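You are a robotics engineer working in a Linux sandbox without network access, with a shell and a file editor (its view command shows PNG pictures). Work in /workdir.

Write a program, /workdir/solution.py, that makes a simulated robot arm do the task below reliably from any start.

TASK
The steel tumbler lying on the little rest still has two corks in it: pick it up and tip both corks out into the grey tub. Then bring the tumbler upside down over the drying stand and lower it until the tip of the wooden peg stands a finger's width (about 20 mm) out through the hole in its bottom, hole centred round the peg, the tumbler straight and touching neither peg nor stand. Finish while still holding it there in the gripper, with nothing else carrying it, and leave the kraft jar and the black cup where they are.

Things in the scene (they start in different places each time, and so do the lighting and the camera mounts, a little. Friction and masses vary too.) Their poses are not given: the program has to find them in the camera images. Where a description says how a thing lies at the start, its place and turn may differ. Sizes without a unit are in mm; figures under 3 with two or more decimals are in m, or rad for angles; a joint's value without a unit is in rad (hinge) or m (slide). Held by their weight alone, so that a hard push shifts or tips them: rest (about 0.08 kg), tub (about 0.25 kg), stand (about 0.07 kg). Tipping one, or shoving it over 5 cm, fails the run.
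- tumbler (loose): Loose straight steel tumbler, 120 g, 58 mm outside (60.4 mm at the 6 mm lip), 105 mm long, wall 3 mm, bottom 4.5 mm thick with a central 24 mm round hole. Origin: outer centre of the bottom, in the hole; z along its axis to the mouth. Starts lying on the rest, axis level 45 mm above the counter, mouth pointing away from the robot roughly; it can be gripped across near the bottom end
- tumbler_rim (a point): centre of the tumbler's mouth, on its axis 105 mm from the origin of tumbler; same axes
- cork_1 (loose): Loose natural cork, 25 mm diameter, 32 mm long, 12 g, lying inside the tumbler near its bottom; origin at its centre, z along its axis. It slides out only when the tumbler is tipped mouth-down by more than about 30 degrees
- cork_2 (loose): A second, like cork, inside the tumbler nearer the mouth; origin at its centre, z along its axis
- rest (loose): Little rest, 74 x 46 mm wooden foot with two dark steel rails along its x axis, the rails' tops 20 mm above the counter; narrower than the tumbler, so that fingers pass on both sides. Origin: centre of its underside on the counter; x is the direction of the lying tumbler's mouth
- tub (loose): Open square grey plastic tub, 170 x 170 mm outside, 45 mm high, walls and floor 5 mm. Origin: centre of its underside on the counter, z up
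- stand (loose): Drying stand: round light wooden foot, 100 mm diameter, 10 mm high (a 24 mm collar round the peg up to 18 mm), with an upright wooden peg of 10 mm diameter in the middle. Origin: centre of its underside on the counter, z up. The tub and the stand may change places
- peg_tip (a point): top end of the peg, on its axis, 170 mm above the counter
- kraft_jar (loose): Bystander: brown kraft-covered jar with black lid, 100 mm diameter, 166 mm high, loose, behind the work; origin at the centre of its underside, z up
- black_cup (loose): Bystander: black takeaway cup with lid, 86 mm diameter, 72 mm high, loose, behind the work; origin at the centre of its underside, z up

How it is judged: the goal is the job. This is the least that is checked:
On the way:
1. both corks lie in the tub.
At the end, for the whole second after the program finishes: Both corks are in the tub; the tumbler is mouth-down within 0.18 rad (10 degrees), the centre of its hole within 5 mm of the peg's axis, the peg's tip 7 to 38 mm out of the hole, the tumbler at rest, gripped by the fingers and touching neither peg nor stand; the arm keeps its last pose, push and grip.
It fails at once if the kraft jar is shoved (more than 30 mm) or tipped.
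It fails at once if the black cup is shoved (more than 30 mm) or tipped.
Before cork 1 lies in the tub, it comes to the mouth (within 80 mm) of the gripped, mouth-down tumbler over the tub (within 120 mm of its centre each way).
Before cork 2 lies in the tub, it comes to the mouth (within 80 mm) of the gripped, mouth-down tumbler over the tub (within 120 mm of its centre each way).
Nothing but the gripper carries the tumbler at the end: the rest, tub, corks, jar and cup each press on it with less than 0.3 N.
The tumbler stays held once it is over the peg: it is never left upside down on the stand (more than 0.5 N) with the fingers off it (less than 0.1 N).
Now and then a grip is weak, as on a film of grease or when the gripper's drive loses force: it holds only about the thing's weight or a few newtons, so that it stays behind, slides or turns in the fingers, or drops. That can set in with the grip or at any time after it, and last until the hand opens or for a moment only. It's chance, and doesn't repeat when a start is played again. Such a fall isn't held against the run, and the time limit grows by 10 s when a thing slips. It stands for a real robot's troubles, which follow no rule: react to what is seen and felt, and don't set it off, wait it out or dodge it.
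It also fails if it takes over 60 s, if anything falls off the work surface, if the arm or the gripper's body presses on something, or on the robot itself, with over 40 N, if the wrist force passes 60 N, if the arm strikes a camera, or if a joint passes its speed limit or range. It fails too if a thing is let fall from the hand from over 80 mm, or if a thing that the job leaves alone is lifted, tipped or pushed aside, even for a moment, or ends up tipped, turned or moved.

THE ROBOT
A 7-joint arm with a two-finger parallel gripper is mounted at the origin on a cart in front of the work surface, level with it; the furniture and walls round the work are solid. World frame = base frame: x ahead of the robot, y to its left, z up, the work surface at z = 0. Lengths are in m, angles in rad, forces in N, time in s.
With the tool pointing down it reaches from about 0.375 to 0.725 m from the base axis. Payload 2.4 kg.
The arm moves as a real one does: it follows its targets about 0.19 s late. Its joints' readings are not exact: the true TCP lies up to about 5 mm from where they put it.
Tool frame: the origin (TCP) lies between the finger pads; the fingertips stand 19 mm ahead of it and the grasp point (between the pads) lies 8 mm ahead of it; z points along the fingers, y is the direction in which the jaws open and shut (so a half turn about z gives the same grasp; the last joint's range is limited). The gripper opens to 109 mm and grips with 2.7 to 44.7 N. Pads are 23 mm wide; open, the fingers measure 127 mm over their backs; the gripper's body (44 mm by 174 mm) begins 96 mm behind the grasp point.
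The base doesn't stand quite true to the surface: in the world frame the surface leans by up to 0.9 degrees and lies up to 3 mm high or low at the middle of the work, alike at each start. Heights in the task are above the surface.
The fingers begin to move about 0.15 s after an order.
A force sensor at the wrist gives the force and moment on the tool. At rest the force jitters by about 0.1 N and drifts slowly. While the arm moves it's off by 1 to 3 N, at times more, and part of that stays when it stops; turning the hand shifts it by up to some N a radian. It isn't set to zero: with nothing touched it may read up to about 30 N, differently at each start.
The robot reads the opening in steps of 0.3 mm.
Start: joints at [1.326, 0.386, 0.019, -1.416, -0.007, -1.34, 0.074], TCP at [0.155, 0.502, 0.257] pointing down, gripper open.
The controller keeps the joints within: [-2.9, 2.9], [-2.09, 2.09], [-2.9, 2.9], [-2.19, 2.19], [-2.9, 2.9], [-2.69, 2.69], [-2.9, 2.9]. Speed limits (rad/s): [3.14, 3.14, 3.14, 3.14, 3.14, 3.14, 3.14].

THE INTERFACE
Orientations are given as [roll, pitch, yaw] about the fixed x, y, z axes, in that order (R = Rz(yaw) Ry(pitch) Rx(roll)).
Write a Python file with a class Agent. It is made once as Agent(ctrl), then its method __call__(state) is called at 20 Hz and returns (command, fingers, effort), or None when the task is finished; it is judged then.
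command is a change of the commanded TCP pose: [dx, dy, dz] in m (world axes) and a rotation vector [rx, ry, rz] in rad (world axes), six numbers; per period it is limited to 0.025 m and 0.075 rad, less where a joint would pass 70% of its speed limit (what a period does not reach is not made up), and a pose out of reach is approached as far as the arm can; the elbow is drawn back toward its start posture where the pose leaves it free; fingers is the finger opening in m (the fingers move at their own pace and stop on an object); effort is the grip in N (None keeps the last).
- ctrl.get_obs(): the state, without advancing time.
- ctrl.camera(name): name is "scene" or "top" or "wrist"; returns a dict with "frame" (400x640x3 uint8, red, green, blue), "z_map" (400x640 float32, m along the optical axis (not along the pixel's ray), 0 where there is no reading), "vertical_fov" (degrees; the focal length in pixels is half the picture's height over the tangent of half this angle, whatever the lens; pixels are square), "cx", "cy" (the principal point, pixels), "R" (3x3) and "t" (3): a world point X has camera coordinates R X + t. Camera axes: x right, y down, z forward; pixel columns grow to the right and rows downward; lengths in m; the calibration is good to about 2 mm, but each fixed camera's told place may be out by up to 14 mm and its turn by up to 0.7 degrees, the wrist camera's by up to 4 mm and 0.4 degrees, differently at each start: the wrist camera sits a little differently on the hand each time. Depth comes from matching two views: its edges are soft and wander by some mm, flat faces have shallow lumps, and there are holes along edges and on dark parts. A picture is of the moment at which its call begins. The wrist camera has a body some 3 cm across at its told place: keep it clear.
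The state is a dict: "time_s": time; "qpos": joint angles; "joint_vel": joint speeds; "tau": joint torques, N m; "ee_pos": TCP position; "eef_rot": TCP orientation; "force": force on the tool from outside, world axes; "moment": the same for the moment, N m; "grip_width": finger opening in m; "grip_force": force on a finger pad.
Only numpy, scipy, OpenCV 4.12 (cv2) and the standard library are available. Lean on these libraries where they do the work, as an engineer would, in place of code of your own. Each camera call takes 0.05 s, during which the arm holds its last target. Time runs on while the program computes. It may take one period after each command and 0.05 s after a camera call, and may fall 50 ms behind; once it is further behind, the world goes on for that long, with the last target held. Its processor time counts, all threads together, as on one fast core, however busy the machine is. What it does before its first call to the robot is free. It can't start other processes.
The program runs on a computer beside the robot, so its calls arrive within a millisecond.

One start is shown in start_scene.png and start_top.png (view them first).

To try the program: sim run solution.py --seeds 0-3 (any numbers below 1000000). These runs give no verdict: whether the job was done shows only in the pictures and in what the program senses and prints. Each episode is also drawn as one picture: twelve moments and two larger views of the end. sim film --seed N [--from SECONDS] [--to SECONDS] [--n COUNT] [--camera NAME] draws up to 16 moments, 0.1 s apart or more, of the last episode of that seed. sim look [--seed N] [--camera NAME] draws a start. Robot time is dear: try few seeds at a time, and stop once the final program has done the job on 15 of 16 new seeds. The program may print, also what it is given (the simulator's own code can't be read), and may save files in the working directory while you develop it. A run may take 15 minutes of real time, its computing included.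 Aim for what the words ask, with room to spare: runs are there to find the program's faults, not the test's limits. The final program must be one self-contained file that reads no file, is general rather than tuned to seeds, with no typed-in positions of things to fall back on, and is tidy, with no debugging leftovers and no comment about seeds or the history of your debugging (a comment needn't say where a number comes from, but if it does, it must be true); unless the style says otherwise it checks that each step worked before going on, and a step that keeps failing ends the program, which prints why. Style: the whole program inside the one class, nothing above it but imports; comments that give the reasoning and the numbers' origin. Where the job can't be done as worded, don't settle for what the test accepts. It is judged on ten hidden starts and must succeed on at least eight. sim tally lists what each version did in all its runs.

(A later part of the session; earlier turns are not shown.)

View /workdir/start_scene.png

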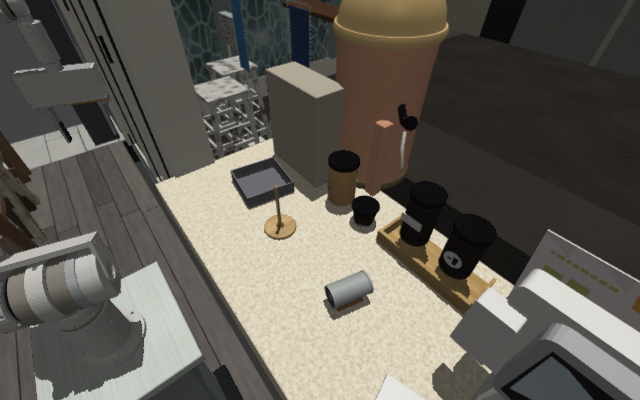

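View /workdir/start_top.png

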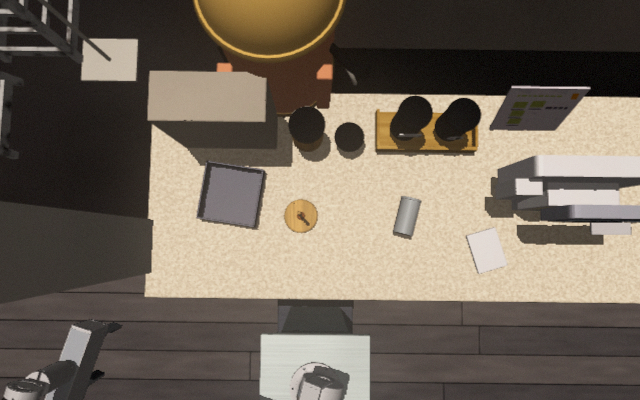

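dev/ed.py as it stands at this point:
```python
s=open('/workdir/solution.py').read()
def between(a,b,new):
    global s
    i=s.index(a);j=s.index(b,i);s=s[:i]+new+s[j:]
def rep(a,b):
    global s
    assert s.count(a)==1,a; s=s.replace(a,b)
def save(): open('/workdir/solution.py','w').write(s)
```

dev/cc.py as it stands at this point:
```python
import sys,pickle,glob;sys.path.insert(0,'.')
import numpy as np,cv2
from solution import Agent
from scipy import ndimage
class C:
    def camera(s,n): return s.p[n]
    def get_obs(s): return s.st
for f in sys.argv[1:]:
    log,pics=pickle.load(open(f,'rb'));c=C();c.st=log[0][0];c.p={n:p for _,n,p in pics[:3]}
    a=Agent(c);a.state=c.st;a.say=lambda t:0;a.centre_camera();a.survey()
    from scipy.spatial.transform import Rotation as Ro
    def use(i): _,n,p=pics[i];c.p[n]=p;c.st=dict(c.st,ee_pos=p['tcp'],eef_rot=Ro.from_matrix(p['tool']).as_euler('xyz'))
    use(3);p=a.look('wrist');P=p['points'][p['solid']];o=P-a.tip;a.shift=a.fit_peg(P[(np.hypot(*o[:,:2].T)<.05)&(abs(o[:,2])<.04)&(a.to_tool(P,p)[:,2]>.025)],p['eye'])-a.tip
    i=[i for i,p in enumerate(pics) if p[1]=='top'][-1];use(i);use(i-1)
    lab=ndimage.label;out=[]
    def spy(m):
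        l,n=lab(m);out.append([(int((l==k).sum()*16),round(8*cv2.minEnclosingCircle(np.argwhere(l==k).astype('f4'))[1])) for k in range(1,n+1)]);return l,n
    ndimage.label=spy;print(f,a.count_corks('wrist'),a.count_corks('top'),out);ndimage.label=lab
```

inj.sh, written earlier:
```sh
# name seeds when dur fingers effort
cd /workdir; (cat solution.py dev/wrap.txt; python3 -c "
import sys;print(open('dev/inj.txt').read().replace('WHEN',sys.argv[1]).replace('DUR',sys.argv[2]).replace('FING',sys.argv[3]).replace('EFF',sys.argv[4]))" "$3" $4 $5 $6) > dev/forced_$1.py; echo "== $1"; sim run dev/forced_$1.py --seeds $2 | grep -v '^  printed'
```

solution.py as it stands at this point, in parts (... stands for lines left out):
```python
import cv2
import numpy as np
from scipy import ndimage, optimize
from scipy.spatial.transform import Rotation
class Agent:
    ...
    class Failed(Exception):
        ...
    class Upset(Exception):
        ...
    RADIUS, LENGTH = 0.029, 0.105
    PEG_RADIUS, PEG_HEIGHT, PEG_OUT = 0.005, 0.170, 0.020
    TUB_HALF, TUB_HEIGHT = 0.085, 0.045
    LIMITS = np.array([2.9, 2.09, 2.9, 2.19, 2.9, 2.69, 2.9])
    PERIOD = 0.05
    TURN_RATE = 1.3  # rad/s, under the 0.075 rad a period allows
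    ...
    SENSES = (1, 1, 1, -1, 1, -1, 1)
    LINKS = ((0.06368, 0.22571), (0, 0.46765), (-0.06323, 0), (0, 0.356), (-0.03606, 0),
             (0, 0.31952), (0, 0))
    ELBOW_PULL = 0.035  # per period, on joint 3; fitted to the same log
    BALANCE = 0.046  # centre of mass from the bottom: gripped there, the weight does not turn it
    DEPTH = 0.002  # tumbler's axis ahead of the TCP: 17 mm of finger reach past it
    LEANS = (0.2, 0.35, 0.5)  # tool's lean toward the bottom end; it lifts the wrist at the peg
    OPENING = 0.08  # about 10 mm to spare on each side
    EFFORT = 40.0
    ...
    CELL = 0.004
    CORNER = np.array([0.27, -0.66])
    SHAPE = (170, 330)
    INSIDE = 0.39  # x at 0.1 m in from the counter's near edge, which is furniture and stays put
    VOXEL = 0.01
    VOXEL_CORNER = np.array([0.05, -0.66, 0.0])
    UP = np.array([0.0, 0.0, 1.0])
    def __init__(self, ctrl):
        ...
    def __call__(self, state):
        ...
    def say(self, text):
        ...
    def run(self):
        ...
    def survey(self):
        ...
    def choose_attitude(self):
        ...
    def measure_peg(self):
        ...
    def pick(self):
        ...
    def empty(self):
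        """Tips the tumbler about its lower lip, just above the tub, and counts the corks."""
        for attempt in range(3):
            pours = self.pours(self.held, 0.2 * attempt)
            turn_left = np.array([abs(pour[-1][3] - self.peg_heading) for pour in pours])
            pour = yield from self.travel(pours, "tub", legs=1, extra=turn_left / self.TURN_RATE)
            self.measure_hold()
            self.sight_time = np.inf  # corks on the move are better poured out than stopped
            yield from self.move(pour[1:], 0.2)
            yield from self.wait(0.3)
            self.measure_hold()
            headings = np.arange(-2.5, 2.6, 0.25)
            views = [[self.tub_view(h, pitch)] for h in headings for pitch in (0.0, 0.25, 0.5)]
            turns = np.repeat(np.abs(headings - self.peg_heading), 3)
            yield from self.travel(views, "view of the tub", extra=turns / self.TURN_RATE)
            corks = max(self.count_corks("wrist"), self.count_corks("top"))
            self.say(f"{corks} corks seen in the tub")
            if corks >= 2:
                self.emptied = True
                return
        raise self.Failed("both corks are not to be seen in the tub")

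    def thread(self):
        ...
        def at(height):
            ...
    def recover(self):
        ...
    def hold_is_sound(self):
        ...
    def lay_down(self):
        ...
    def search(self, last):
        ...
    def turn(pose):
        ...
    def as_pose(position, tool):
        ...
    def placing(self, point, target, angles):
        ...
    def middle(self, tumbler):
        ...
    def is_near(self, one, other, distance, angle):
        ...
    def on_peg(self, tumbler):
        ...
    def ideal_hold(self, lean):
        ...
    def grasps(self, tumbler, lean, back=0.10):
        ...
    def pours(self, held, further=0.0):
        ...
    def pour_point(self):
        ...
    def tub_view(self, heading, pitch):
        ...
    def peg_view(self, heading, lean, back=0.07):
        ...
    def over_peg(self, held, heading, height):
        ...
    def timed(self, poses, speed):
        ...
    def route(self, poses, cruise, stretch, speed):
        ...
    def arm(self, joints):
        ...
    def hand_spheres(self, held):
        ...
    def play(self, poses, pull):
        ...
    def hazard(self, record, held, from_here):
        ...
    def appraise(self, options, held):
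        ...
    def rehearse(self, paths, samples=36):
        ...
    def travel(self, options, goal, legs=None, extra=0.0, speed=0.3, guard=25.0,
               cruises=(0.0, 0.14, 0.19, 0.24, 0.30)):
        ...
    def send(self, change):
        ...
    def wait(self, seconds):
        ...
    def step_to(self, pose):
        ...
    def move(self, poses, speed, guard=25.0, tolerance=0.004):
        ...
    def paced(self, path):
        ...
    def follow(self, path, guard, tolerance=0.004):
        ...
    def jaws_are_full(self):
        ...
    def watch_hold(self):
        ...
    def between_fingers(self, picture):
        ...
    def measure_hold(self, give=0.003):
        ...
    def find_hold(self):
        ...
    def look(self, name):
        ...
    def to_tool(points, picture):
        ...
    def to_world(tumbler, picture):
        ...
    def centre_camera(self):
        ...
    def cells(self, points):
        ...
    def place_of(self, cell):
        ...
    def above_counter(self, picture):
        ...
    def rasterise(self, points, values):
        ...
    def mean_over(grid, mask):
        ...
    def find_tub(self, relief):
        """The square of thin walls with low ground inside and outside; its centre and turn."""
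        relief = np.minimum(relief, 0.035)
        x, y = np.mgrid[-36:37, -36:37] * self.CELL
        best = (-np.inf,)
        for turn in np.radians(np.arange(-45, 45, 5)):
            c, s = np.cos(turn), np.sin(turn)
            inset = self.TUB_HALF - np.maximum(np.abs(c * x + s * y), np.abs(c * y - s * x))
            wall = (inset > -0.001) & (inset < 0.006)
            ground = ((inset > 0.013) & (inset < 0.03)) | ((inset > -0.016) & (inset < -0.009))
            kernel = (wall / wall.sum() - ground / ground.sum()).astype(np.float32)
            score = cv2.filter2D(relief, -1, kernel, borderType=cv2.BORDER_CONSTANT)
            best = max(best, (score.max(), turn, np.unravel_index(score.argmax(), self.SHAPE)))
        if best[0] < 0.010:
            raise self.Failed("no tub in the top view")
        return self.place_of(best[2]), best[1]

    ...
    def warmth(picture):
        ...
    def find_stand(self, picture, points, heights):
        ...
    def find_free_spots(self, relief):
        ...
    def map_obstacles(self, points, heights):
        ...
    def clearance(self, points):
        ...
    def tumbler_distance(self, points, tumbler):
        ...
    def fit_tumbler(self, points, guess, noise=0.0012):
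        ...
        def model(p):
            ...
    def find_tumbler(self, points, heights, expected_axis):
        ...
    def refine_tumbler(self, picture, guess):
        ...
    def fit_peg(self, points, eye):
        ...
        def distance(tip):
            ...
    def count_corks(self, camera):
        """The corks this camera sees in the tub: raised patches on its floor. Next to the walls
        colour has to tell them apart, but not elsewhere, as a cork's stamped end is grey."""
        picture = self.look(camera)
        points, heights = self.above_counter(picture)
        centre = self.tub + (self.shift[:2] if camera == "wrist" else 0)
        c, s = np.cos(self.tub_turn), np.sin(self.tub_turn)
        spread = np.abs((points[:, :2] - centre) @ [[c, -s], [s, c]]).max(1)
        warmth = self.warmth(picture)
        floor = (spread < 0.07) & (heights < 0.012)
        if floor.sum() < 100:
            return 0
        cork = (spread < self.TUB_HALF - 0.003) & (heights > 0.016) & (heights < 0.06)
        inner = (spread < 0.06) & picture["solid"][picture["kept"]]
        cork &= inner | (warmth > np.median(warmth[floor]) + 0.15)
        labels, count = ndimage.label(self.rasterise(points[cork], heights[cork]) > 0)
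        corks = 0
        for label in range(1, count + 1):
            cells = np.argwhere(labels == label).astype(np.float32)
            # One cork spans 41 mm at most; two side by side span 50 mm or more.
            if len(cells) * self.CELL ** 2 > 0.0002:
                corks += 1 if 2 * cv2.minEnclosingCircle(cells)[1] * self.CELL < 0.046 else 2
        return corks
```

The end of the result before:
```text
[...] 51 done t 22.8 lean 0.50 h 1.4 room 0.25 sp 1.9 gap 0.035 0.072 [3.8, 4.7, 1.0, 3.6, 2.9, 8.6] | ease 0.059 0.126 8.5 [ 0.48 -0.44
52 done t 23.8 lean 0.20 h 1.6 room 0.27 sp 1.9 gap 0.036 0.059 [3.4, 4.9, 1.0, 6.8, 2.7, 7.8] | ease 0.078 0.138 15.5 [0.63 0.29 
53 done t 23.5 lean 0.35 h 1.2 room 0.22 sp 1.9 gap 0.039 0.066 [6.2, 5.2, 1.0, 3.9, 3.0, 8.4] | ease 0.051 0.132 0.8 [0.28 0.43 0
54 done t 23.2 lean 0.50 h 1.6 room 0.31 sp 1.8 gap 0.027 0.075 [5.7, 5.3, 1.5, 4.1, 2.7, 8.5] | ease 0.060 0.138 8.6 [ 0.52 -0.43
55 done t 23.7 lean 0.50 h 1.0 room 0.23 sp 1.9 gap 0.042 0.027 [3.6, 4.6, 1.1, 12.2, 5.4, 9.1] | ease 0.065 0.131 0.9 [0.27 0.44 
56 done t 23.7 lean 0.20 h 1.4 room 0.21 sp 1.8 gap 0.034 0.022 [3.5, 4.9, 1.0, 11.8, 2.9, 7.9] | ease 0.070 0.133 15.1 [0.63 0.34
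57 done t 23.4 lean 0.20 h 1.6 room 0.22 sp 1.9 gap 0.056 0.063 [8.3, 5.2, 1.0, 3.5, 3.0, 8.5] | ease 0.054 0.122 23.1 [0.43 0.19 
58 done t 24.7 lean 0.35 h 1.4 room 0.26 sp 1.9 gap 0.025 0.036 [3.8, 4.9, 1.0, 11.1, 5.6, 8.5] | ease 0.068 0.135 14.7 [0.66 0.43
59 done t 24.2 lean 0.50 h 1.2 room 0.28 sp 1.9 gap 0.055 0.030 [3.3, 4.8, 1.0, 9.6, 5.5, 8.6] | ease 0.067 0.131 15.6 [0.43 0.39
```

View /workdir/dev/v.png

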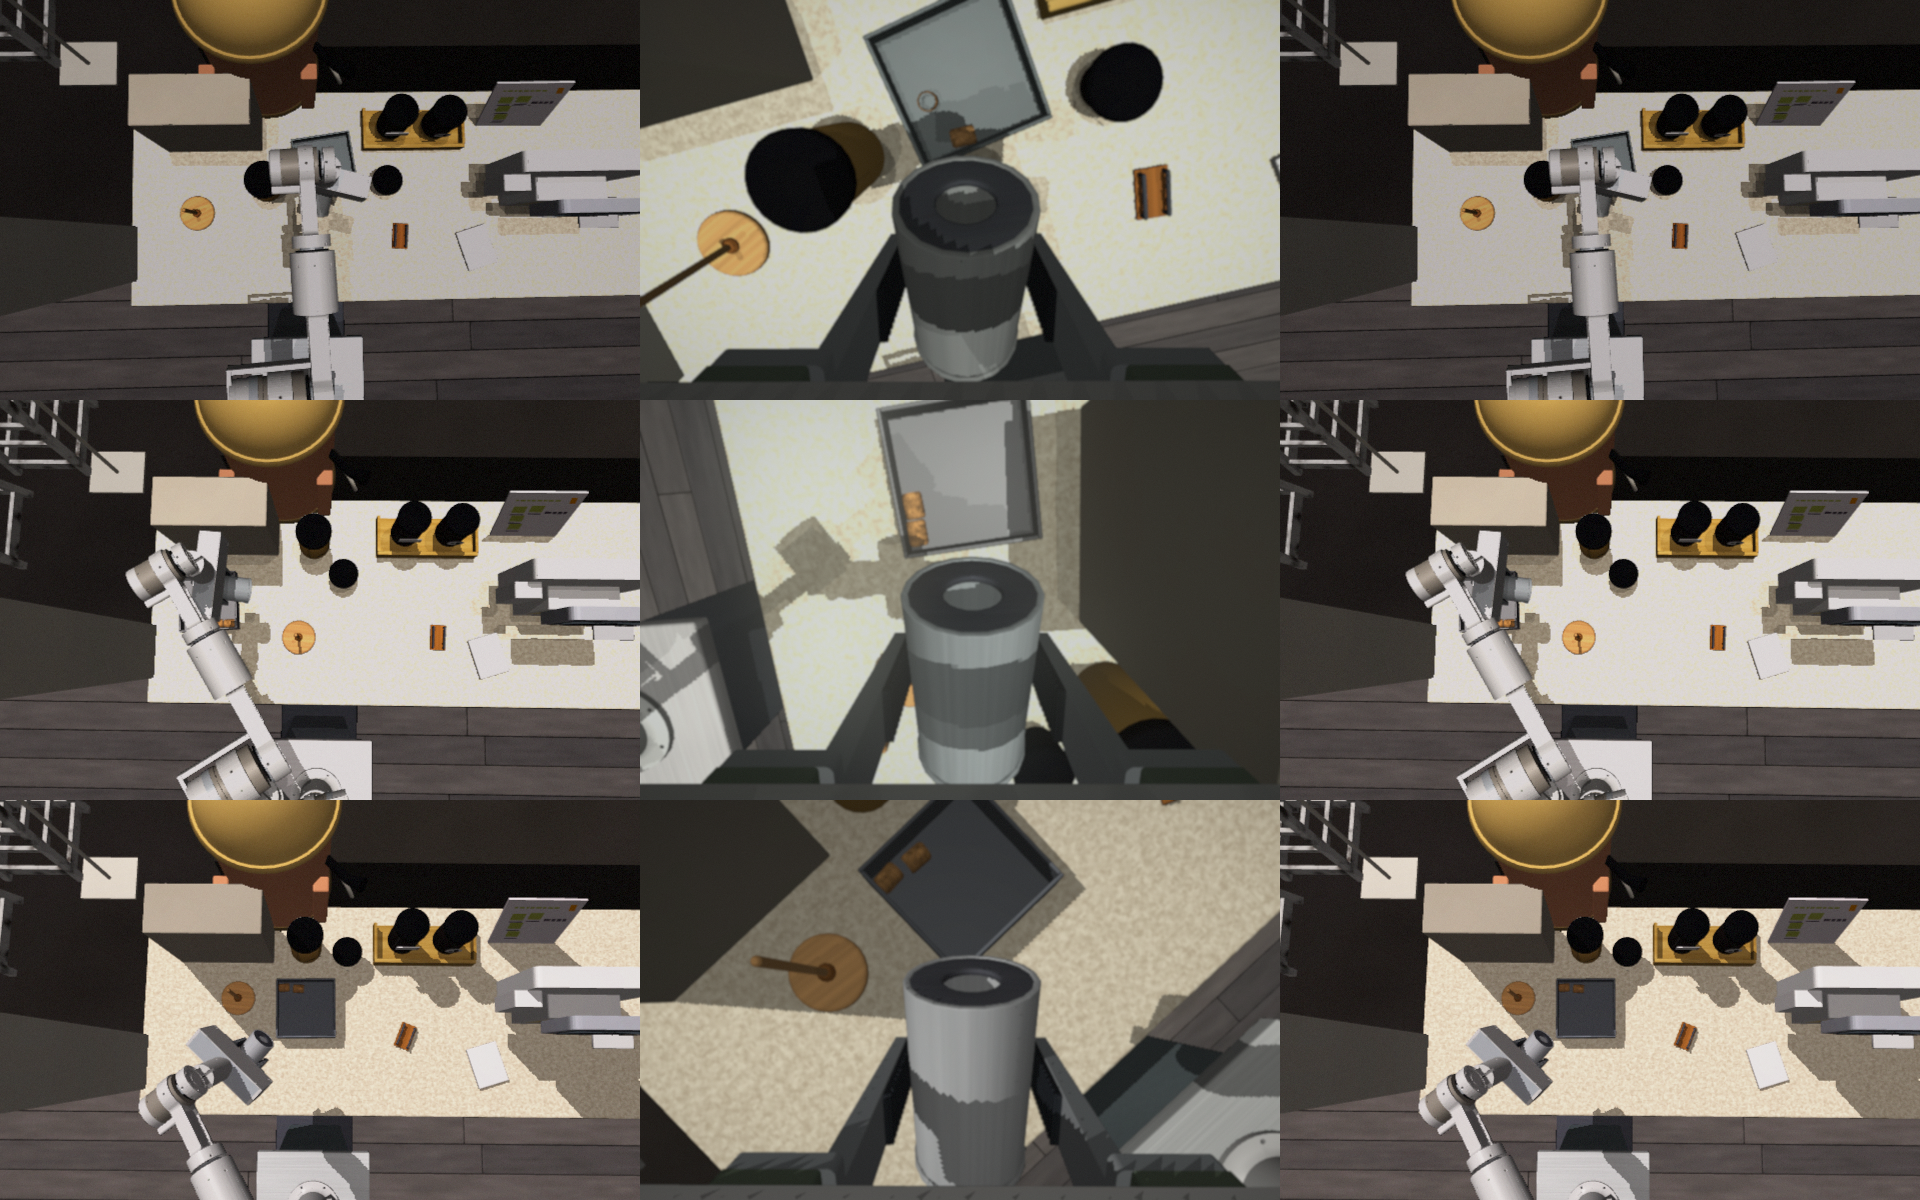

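```bash
cd /workdir/dev; python3 - <<'E'
from ed import *
import ed
between('''        centre = self.tub + (self.shift[:2] if camera''','''        warmth = self.warmth(picture)
''','''        centre, turn = self.tub, self.tub_turn
        if camera == "wrist":  # the walls are found again, as this camera places them
            near = np.linalg.norm(points[:, :2] - self.tub - self.shift[:2], axis=1) < 0.16
            near &= heights < 0.06
            centre, turn = self.find_tub(self.rasterise(points[near], heights[near]))
        c, s = np.cos(turn), np.sin(turn)
        spread = np.abs((points[:, :2] - centre) @ [[c, -s], [s, c]]).max(1)
''')
rep('inner = (spread < 0.06) & picture["solid"][picture["kept"]]','inner = (spread < 0.071) & (heights < 0.042) & picture["solid"][picture["kept"]]')
rep("** 2 > 0.0002:","** 2 > 0.00014:")
rep('"no tub in the top view"','"the tub is not to be seen"')
rep('''            turns = np.repeat(np.abs(headings - self.peg_heading), 3)
            yield from self.travel(views, "view of the tub", extra=turns / self.TURN_RATE)
''','''            # Seen askew, the tub's near corner would hide behind the tumbler.
            extra = (np.abs(headings - self.peg_heading) / self.TURN_RATE
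                     + np.abs(np.sin(2 * (headings - self.tub_turn))))
            yield from self.travel(views, "view of the tub", extra=extra.repeat(3))
''')
save()
E
cd ..; python3 dev/cc.py dev/log_{424347054,567504067,547338175,426289218,100042892,818922693,120132613,84820538,217840620,126927492,628198970,353412056,878413063,71909515,629101431}.pkl | sed 's/(16, 0),\? \?//g'
bash dev/inj.sh behind 10 True 0.5 0.066 40 &
bash dev/inj.sh dropempty 11 "s.emptied and s.pose[3]>0" 0.4 0.07 40 > dev/o2 &
bash dev/inj.sh droppeg 12 "s.emptied and s.pose[5]>1 and s.pose[2]<.125" 0.4 0.07 40 > dev/o3 &
bash dev/inj.sh weak 9 "s.pose[1]>-.1" 99 0.0 2.7 > dev/o4; wait; cat dev/o2 dev/o3 dev/o4
```

```text
dev/log_424347054.pkl 2 1 [[(608, 34), (992, 38)], [(704, 33), ]]
dev/log_567504067.pkl 2 0 [[(928, 37), (640, 35)], [(48, 8), ]]
dev/log_547338175.pkl 2 2 [[(960, 40), (912, 37)], [(704, 37), (896, 37), ]]
dev/log_426289218.pkl 2 2 [[(352, 27), (912, 38)], [(320, 29), (832, 40)]]
dev/log_100042892.pkl 2 2 [[(928, 39), (1008, 36)], [(976, 39), (864, 40)]]
dev/log_818922693.pkl 2 2 [[(944, 37), (960, 40)], [(496, 27), (816, 36), ]]
dev/log_120132613.pkl 2 0 [[(848, 38), (160, 23), ], []]
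dev/log_84820538.pkl 2 2 [[(928, 38), (992, 40)], [(736, 36), (800, 35)]]
dev/log_217840620.pkl 2 1 [[(1776, 67)], [(848, 43)]]
dev/log_126927492.pkl 2 3 [[(1184, 54)], [(1008, 56), (176, 15)]]
dev/log_628198970.pkl 2 2 [[(2016, 76)], [(1696, 75)]]
dev/log_353412056.pkl 2 2 [[(880, 37), (896, 37)], [(416, 37), (864, 37), ]]
dev/log_878413063.pkl 2 2 [[(928, 38), (928, 37)], [(928, 41), (832, 36)]]
dev/log_71909515.pkl 2 1 [[(1120, 57)], [(624, 38)]]
dev/log_629101431.pkl 1 1 [[(1104, 42)], [(816, 35), ]]
== behind
seed 10: ran (32.01 s, 0.91 s of it while the program computed)
  peaks (forces smoothed over 0.04 s; joint_speed as a share of its limit): {'wrist_N': 8.21, 'joint_speed': 0.58}
    [  0.0 s] tumbler [ 0.531 -0.217  0.044], tub [ 0.464 -0.042], stand [0.496 0.286]
       0.0-3.5 peg cost 5.6 ok 10/20 [0.486 0.225 0.204 1.4   0.    1.071] [-0.02  0.51 -0.1  -1.87  1.29 -1.21 -2.31]
    [  3.5 s] peg tip at [0.4955 0.2817 0.1733]
       3.5-8.4 tumbler cost 4.9 ok 93/160 [ 0.527 -0.222  0.137 -3.059  0.    -0.502] [-0.19  0.49 -0.44 -1.78  0.86 -0.67  1.89]
       8.4-9.9 grip cost 1.2 ok 7/8 [ 0.582 -0.216  0.051 -3.053 -0.    -0.515] [-0.37  0.62 -0.12 -1.78  0.86 -0.43  1.87]
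       INJECT at 10.3333 [ 0.58 -0.22  0.05 -3.05 -0.   -0.52]
    [ 10.6 s] the grip has lost its force
       11.3-12.3 tumbler cost 1.5 ok 97/160 [ 0.533 -0.221  0.138 -3.054  0.    -0.515] [-0.44  0.41 -0.06 -1.84  0.61 -0.54  2.08]
       12.3-13.7 grip cost 1.7 ok 5/8 [ 0.582 -0.217  0.051 -3.048  0.    -0.513] [-0.5   0.59  0.09 -1.82  0.63 -0.35  2.06]
    [ 15.2 s] tumbler lifted
       15.2-17.5 tub cost 3.4 ok 146/160 [ 0.442 -0.108  0.103 -1.89  -0.    -0.296] [-0.54  0.4   0.23 -1.88  0.26 -0.89  1.39]
       19.3-21.3 view of the tub cost 2.8 ok 148/160 [ 0.451  0.133  0.299 -1.5   -0.     0.25 ] [ 0.47  0.3   0.06 -1.46 -0.25 -1.5   2.06]
    [ 21.3 s] 2 corks seen in the tub
       21.3-26.2 peg cost 10.7 ok 15/20 [0.495 0.277 0.257 1.4   0.004 1.076] [-0.17  0.38  0.26 -1.86  1.21 -1.04 -2.07]
    [ 29.8 s] peg 11.9 mm out, 0.3 mm off centre, tumbler 0.4 degrees off upright
    [ 30.6 s] peg 18.9 mm out, 0.3 mm off centre, tumbler 0.4 degrees off upright
    [ 30.6 s] done
    dev/log_102361382.pkl end 30.6083
seed 10 drawn, picture: /workdir/pics/film_36_10.png
1 run
== dropempty
seed 11: ran (27.48 s, 1.08 s of it while the program computed)
  peaks (forces smoothed over 0.04 s; joint_speed as a share of its limit): {'wrist_N': 2.4, 'joint_speed': 0.59}
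    [  0.0 s] tumbler [ 0.419 -0.25   0.046], tub [0.54  0.022], stand [0.572 0.226]
       0.0-4.0 peg cost 8.7 ok 5/20 [0.56  0.158 0.184 1.4   0.    1.371] [-0.3   0.8   0.05 -1.68  1.35 -1.45 -2.47]
    [  4.0 s] peg tip at [0.5868 0.2281 0.1732]
       4.0-9.5 tumbler cost 5.2 ok 52/160 [ 0.461 -0.26   0.148 -3.529  0.    -0.162] [-0.01  0.6  -0.7  -1.62  0.51 -0.95  2.65]
       9.5-10.9 grip cost 1.1 ok 7/8 [ 0.482 -0.263  0.05  -3.515  0.    -0.212] [-0.17  0.66 -0.42 -1.75  0.49 -0.63  2.65]
    [ 12.5 s] tumbler lifted
       12.5-15.2 tub cost 7.4 ok 80/160 [ 0.53  -0.037  0.102 -1.959  0.     0.003] [-0.01  0.54  0.02 -1.64 -0.02 -0.97  1.97]
       17.1-19.9 view of the tub cost 2.9 ok 152/160 [ 0.449  0.021  0.335 -0.     0.    -0.   ] [-0.04  0.17  0.21 -1.48 -0.04 -1.49  0.17]
    [ 19.9 s] 3 corks seen in the tub
       INJECT at 19.9167 [ 0.45  0.02  0.33  0.01  0.   -0.  ]
    [ 20.3 s] the grip has lost its force
       21.0-22.2 search cost 0.6 ok 64/64 [0.425 0.01  0.26  0.047 0.    0.   ] [ 0.06  0.17  0.07 -1.7  -0.02 -1.27  0.08]
       22.2-23.8 search cost 1.2 ok 64/64 [ 0.425 -0.24   0.26   0.047  0.    -0.   ] [-0.38  0.32 -0.08 -1.51  0.03 -1.31 -0.51]
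       23.8-26.0 search cost 1.7 ok 64/64 [0.425 0.16  0.26  0.047 0.    0.   ] [ 0.33  0.22  0.14 -1.64 -0.04 -1.29  0.43]
    [ 26.0 s] giving up: the tumbler is nowhere to be seen
    dev/log_118559113.pkl end 25.9833
seed 11 drawn, picture: /workdir/pics/film_34_11.png
1 run
== droppeg
seed 12: stopped at 60.00 s: out of time (60.0 s, 1.64 s of it while the program computed)
  peaks (forces smoothed over 0.04 s; joint_speed as a share of its limit): {'wrist_N': 2.24, 'joint_speed': 0.59}
    [  0.0 s] tumbler [ 0.39  -0.178  0.045], tub [0.536 0.094], stand [0.552 0.282]
       0.0-4.0 peg cost 8.6 ok 10/20 [ 0.54   0.214  0.184  1.4   -0.     1.371] [-0.21  0.76  0.04 -1.78  1.44 -1.39 -2.53]
    [  4.0 s] peg tip at [0.5444 0.2692 0.1775]
       4.0-9.5 tumbler cost 5.3 ok 38/160 [ 0.408 -0.2    0.152 -3.493 -0.    -0.186] [ 0.2   0.48 -0.81 -1.83  0.51 -0.85  2.65]
       9.5-11.0 grip cost 1.7 ok 4/8 [ 0.437 -0.203  0.052 -3.516 -0.    -0.209] [-0.01  0.58 -0.5  -1.93  0.54 -0.55  2.65]
    [ 12.5 s] tumbler lifted
       12.5-15.0 tub cost 10.0 ok 48/160 [ 0.499  0.022  0.107 -2.026  0.     0.006] [ 0.16  0.49 -0.06 -1.72  0.03 -0.94  2.12]
       17.0-21.2 view of the tub cost 3.5 ok 145/160 [ 0.517 -0.098  0.303  1.5    0.     0.25 ] [-0.54  0.36  0.4  -1.32  0.11 -1.51 -1.66]
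    [ 21.2 s] 2 corks seen in the tub
       21.2-23.5 peg cost 8.4 ok 20/20 [0.543 0.265 0.261 1.4   0.002 1.376] [-0.45  0.6   0.54 -1.83  1.34 -1.1  -2.32]
       INJECT at 26.4667 [0.54 0.27 0.12 1.4  0.   1.38]
    [ 26.7 s] the grip has lost its force
       29.1-33.7 counter cost 36.1 ok 160/160 [ 0.552 -0.3    0.082  1.4    0.    -0.198] [-0.31  0.72 -0.05 -1.41 -0.19 -0.98 -1.65]
       35.4-36.6 tumbler cost 1.0 ok 60/60 [ 0.549 -0.325  0.145  1.419  0.    -0.185] [-0.38  0.67 -0.02 -1.31 -0.18 -1.13 -1.74]
       36.6-38.0 grip cost 1.1 ok 3/3 [ 0.55  -0.344  0.037  1.411 -0.    -0.201] [-0.39  0.8  -0.05 -1.4  -0.2  -0.9  -1.7 ]
       38.4 hold [-6.4  0.   3.3] lean 0.200 0.000 w 60.7 F 40.0
    [ 38.4 s] the tumbler has moved in the fingers
       38.7-40.0 counter cost 1.1 ok 156/160 [ 0.545 -0.375  0.073  1.411 -0.    -0.189] [-0.45  0.78 -0.02 -1.32 -0.19 -0.99 -1.78]
       41.6-42.6 tumbler cost 1.0 ok 60/60 [ 0.548 -0.356  0.14   1.41   0.    -0.185] [-0.43  0.7  -0.02 -1.26 -0.18 -1.13 -1.78]
       42.6-44.0 grip cost 1.1 ok 3/3 [ 0.545 -0.374  0.037  1.408 -0.    -0.199] [-0.44  0.82 -0.04 -1.36 -0.2  -0.91 -1.75]
       44.5 hold [-6.4  0.   3.3] lean 0.200 0.000 w 60.7 F 40.0
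    [ 44.5 s] the tumbler has moved in the fingers
       44.7-45.6 counter cost 0.9 ok 160/160 [ 0.54  -0.377  0.058  1.408  0.    -0.188] [-0.45  0.79 -0.03 -1.35 -0.19 -0.96 -1.78]
       46.9-48.0 tumbler cost 1.0 ok 60/60 [ 0.543 -0.358  0.146  1.409  0.    -0.186] [-0.43  0.69 -0.02 -1.27 -0.18 -1.14 -1.78]
       48.0-49.4 grip cost 1.1 ok 3/3 [ 0.54  -0.375  0.037  1.405 -0.    -0.199] [-0.44  0.81 -0.04 -1.37 -0.2  -0.91 -1.75]
       49.8 hold [-6.4  0.   3.3] lean 0.200 0.000 w 60.7 F 40.0
    [ 49.8 s] the tumbler has moved in the fingers
       50.0-51.0 counter cost 0.8 ok 160/160 [ 0.54  -0.376  0.057  1.405  0.    -0.188] [-0.45  0.79 -0.03 -1.35 -0.19 -0.95 -1.77]
       52.3-53.3 tumbler cost 1.0 ok 60/60 [ 0.544 -0.358  0.146  1.404  0.    -0.185] [-0.43  0.69 -0.02 -1.27 -0.18 -1.14 -1.78]
       53.3-54.7 grip cost 1.1 ok 3/3 [ 0.54  -0.375  0.037  1.401  0.    -0.199] [-0.44  0.81 -0.04 -1.37 -0.2  -0.91 -1.75]
       55.2 hold [-6.4  0.   3.3] lean 0.200 0.000 w 60.7 F 40.0
    [ 55.2 s] the tumbler has moved in the fingers
       55.4-56.3 counter cost 0.8 ok 160/160 [ 0.54  -0.376  0.057  1.401  0.    -0.186] [-0.45  0.79 -0.03 -1.35 -0.19 -0.96 -1.77]
       57.6-58.6 tumbler cost 1.0 ok 60/60 [ 0.544 -0.357  0.146  1.398  0.    -0.183] [-0.43  0.69 -0.02 -1.26 -0.18 -1.14 -1.77]
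seed 12 drawn, picture: /workdir/pics/film_35_12.png
1 run
== weak
seed 9: ran (38.35 s, 1.35 s of it while the program computed)
  peaks (forces smoothed over 0.04 s; joint_speed as a share of its limit): {'wrist_N': 3.07, 'joint_speed': 0.59}
    [  0.0 s] tumbler [ 0.416 -0.35   0.049], tub [0.564 0.334], stand [0.46  0.066]
       0.0-4.4 peg cost 3.1 ok 20/20 [ 0.462  0.     0.194  1.6   -0.     1.221] [-0.59  0.73  0.11 -1.59  0.9  -1.66 -2.43]
    [  4.4 s] peg tip at [0.4459 0.0579 0.1744]
       4.4-9.6 tumbler cost 5.1 ok 79/100 [ 0.417 -0.359  0.149 -3.19   0.    -0.304] [-0.43  0.53 -0.49 -1.64  0.6  -0.9   1.99]
       9.6-11.2 grip cost 1.0 ok 5/5 [ 0.448 -0.352  0.051 -3.188  0.    -0.358] [-0.62  0.6  -0.17 -1.78  0.62 -0.58  1.95]
    [ 12.7 s] tumbler lifted
       INJECT at 14.925 [ 0.49 -0.09  0.24 -1.63  0.   -0.28]
    [ 15.0 s] the grip has lost its force
       15.2-16.9 counter cost 2.4 ok 160/160 [ 0.423 -0.111  0.08  -0.827  0.    -0.343] [-0.48  0.55  0.27 -1.72  0.05 -1.17  0.57]
       18.6-19.8 tumbler cost 1.0 ok 60/60 [ 0.447 -0.136  0.14  -0.824 -0.    -0.346] [-0.42  0.55  0.15 -1.53  0.1  -1.37  0.5 ]
       19.8-21.2 grip cost 1.1 ok 3/3 [ 0.423 -0.112  0.035 -0.827  0.    -0.337] [-0.37  0.63  0.11 -1.73  0.12 -1.07  0.48]
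    [ 22.7 s] tumbler lifted
       22.7-26.8 tub cost 10.5 ok 58/160 [ 0.572  0.363  0.104  0.935 -0.    -0.144] [ 0.5   0.88  0.34 -0.97 -0.29 -1.47 -0.15]
       28.9-30.8 view of the tub cost 2.7 ok 160/160 [ 0.536  0.084  0.247  1.5   -0.     0.5  ] [-0.34  0.38  0.39 -1.51  0.38 -1.24 -1.6 ]
    [ 30.8 s] 2 corks seen in the tub
       30.8-32.5 peg cost 7.7 ok 20/20 [0.445 0.054 0.26  1.6   0.002 1.226] [-0.73  0.55  0.39 -1.72  0.89 -1.56 -2.27]
    [ 36.1 s] peg 10.9 mm out, 0.7 mm off centre, tumbler 0.1 degrees off upright
    [ 37.0 s] peg 19.2 mm out, 0.3 mm off centre, tumbler 0.0 degrees off upright
    [ 37.0 s] done
    dev/log_188774449.pkl end 36.95
seed 9 drawn, picture: /workdir/pics/film_37_9.png
1 run
```

View /workdir/pics/film_34_11.png

View /workdir/pics/film_35_12.png

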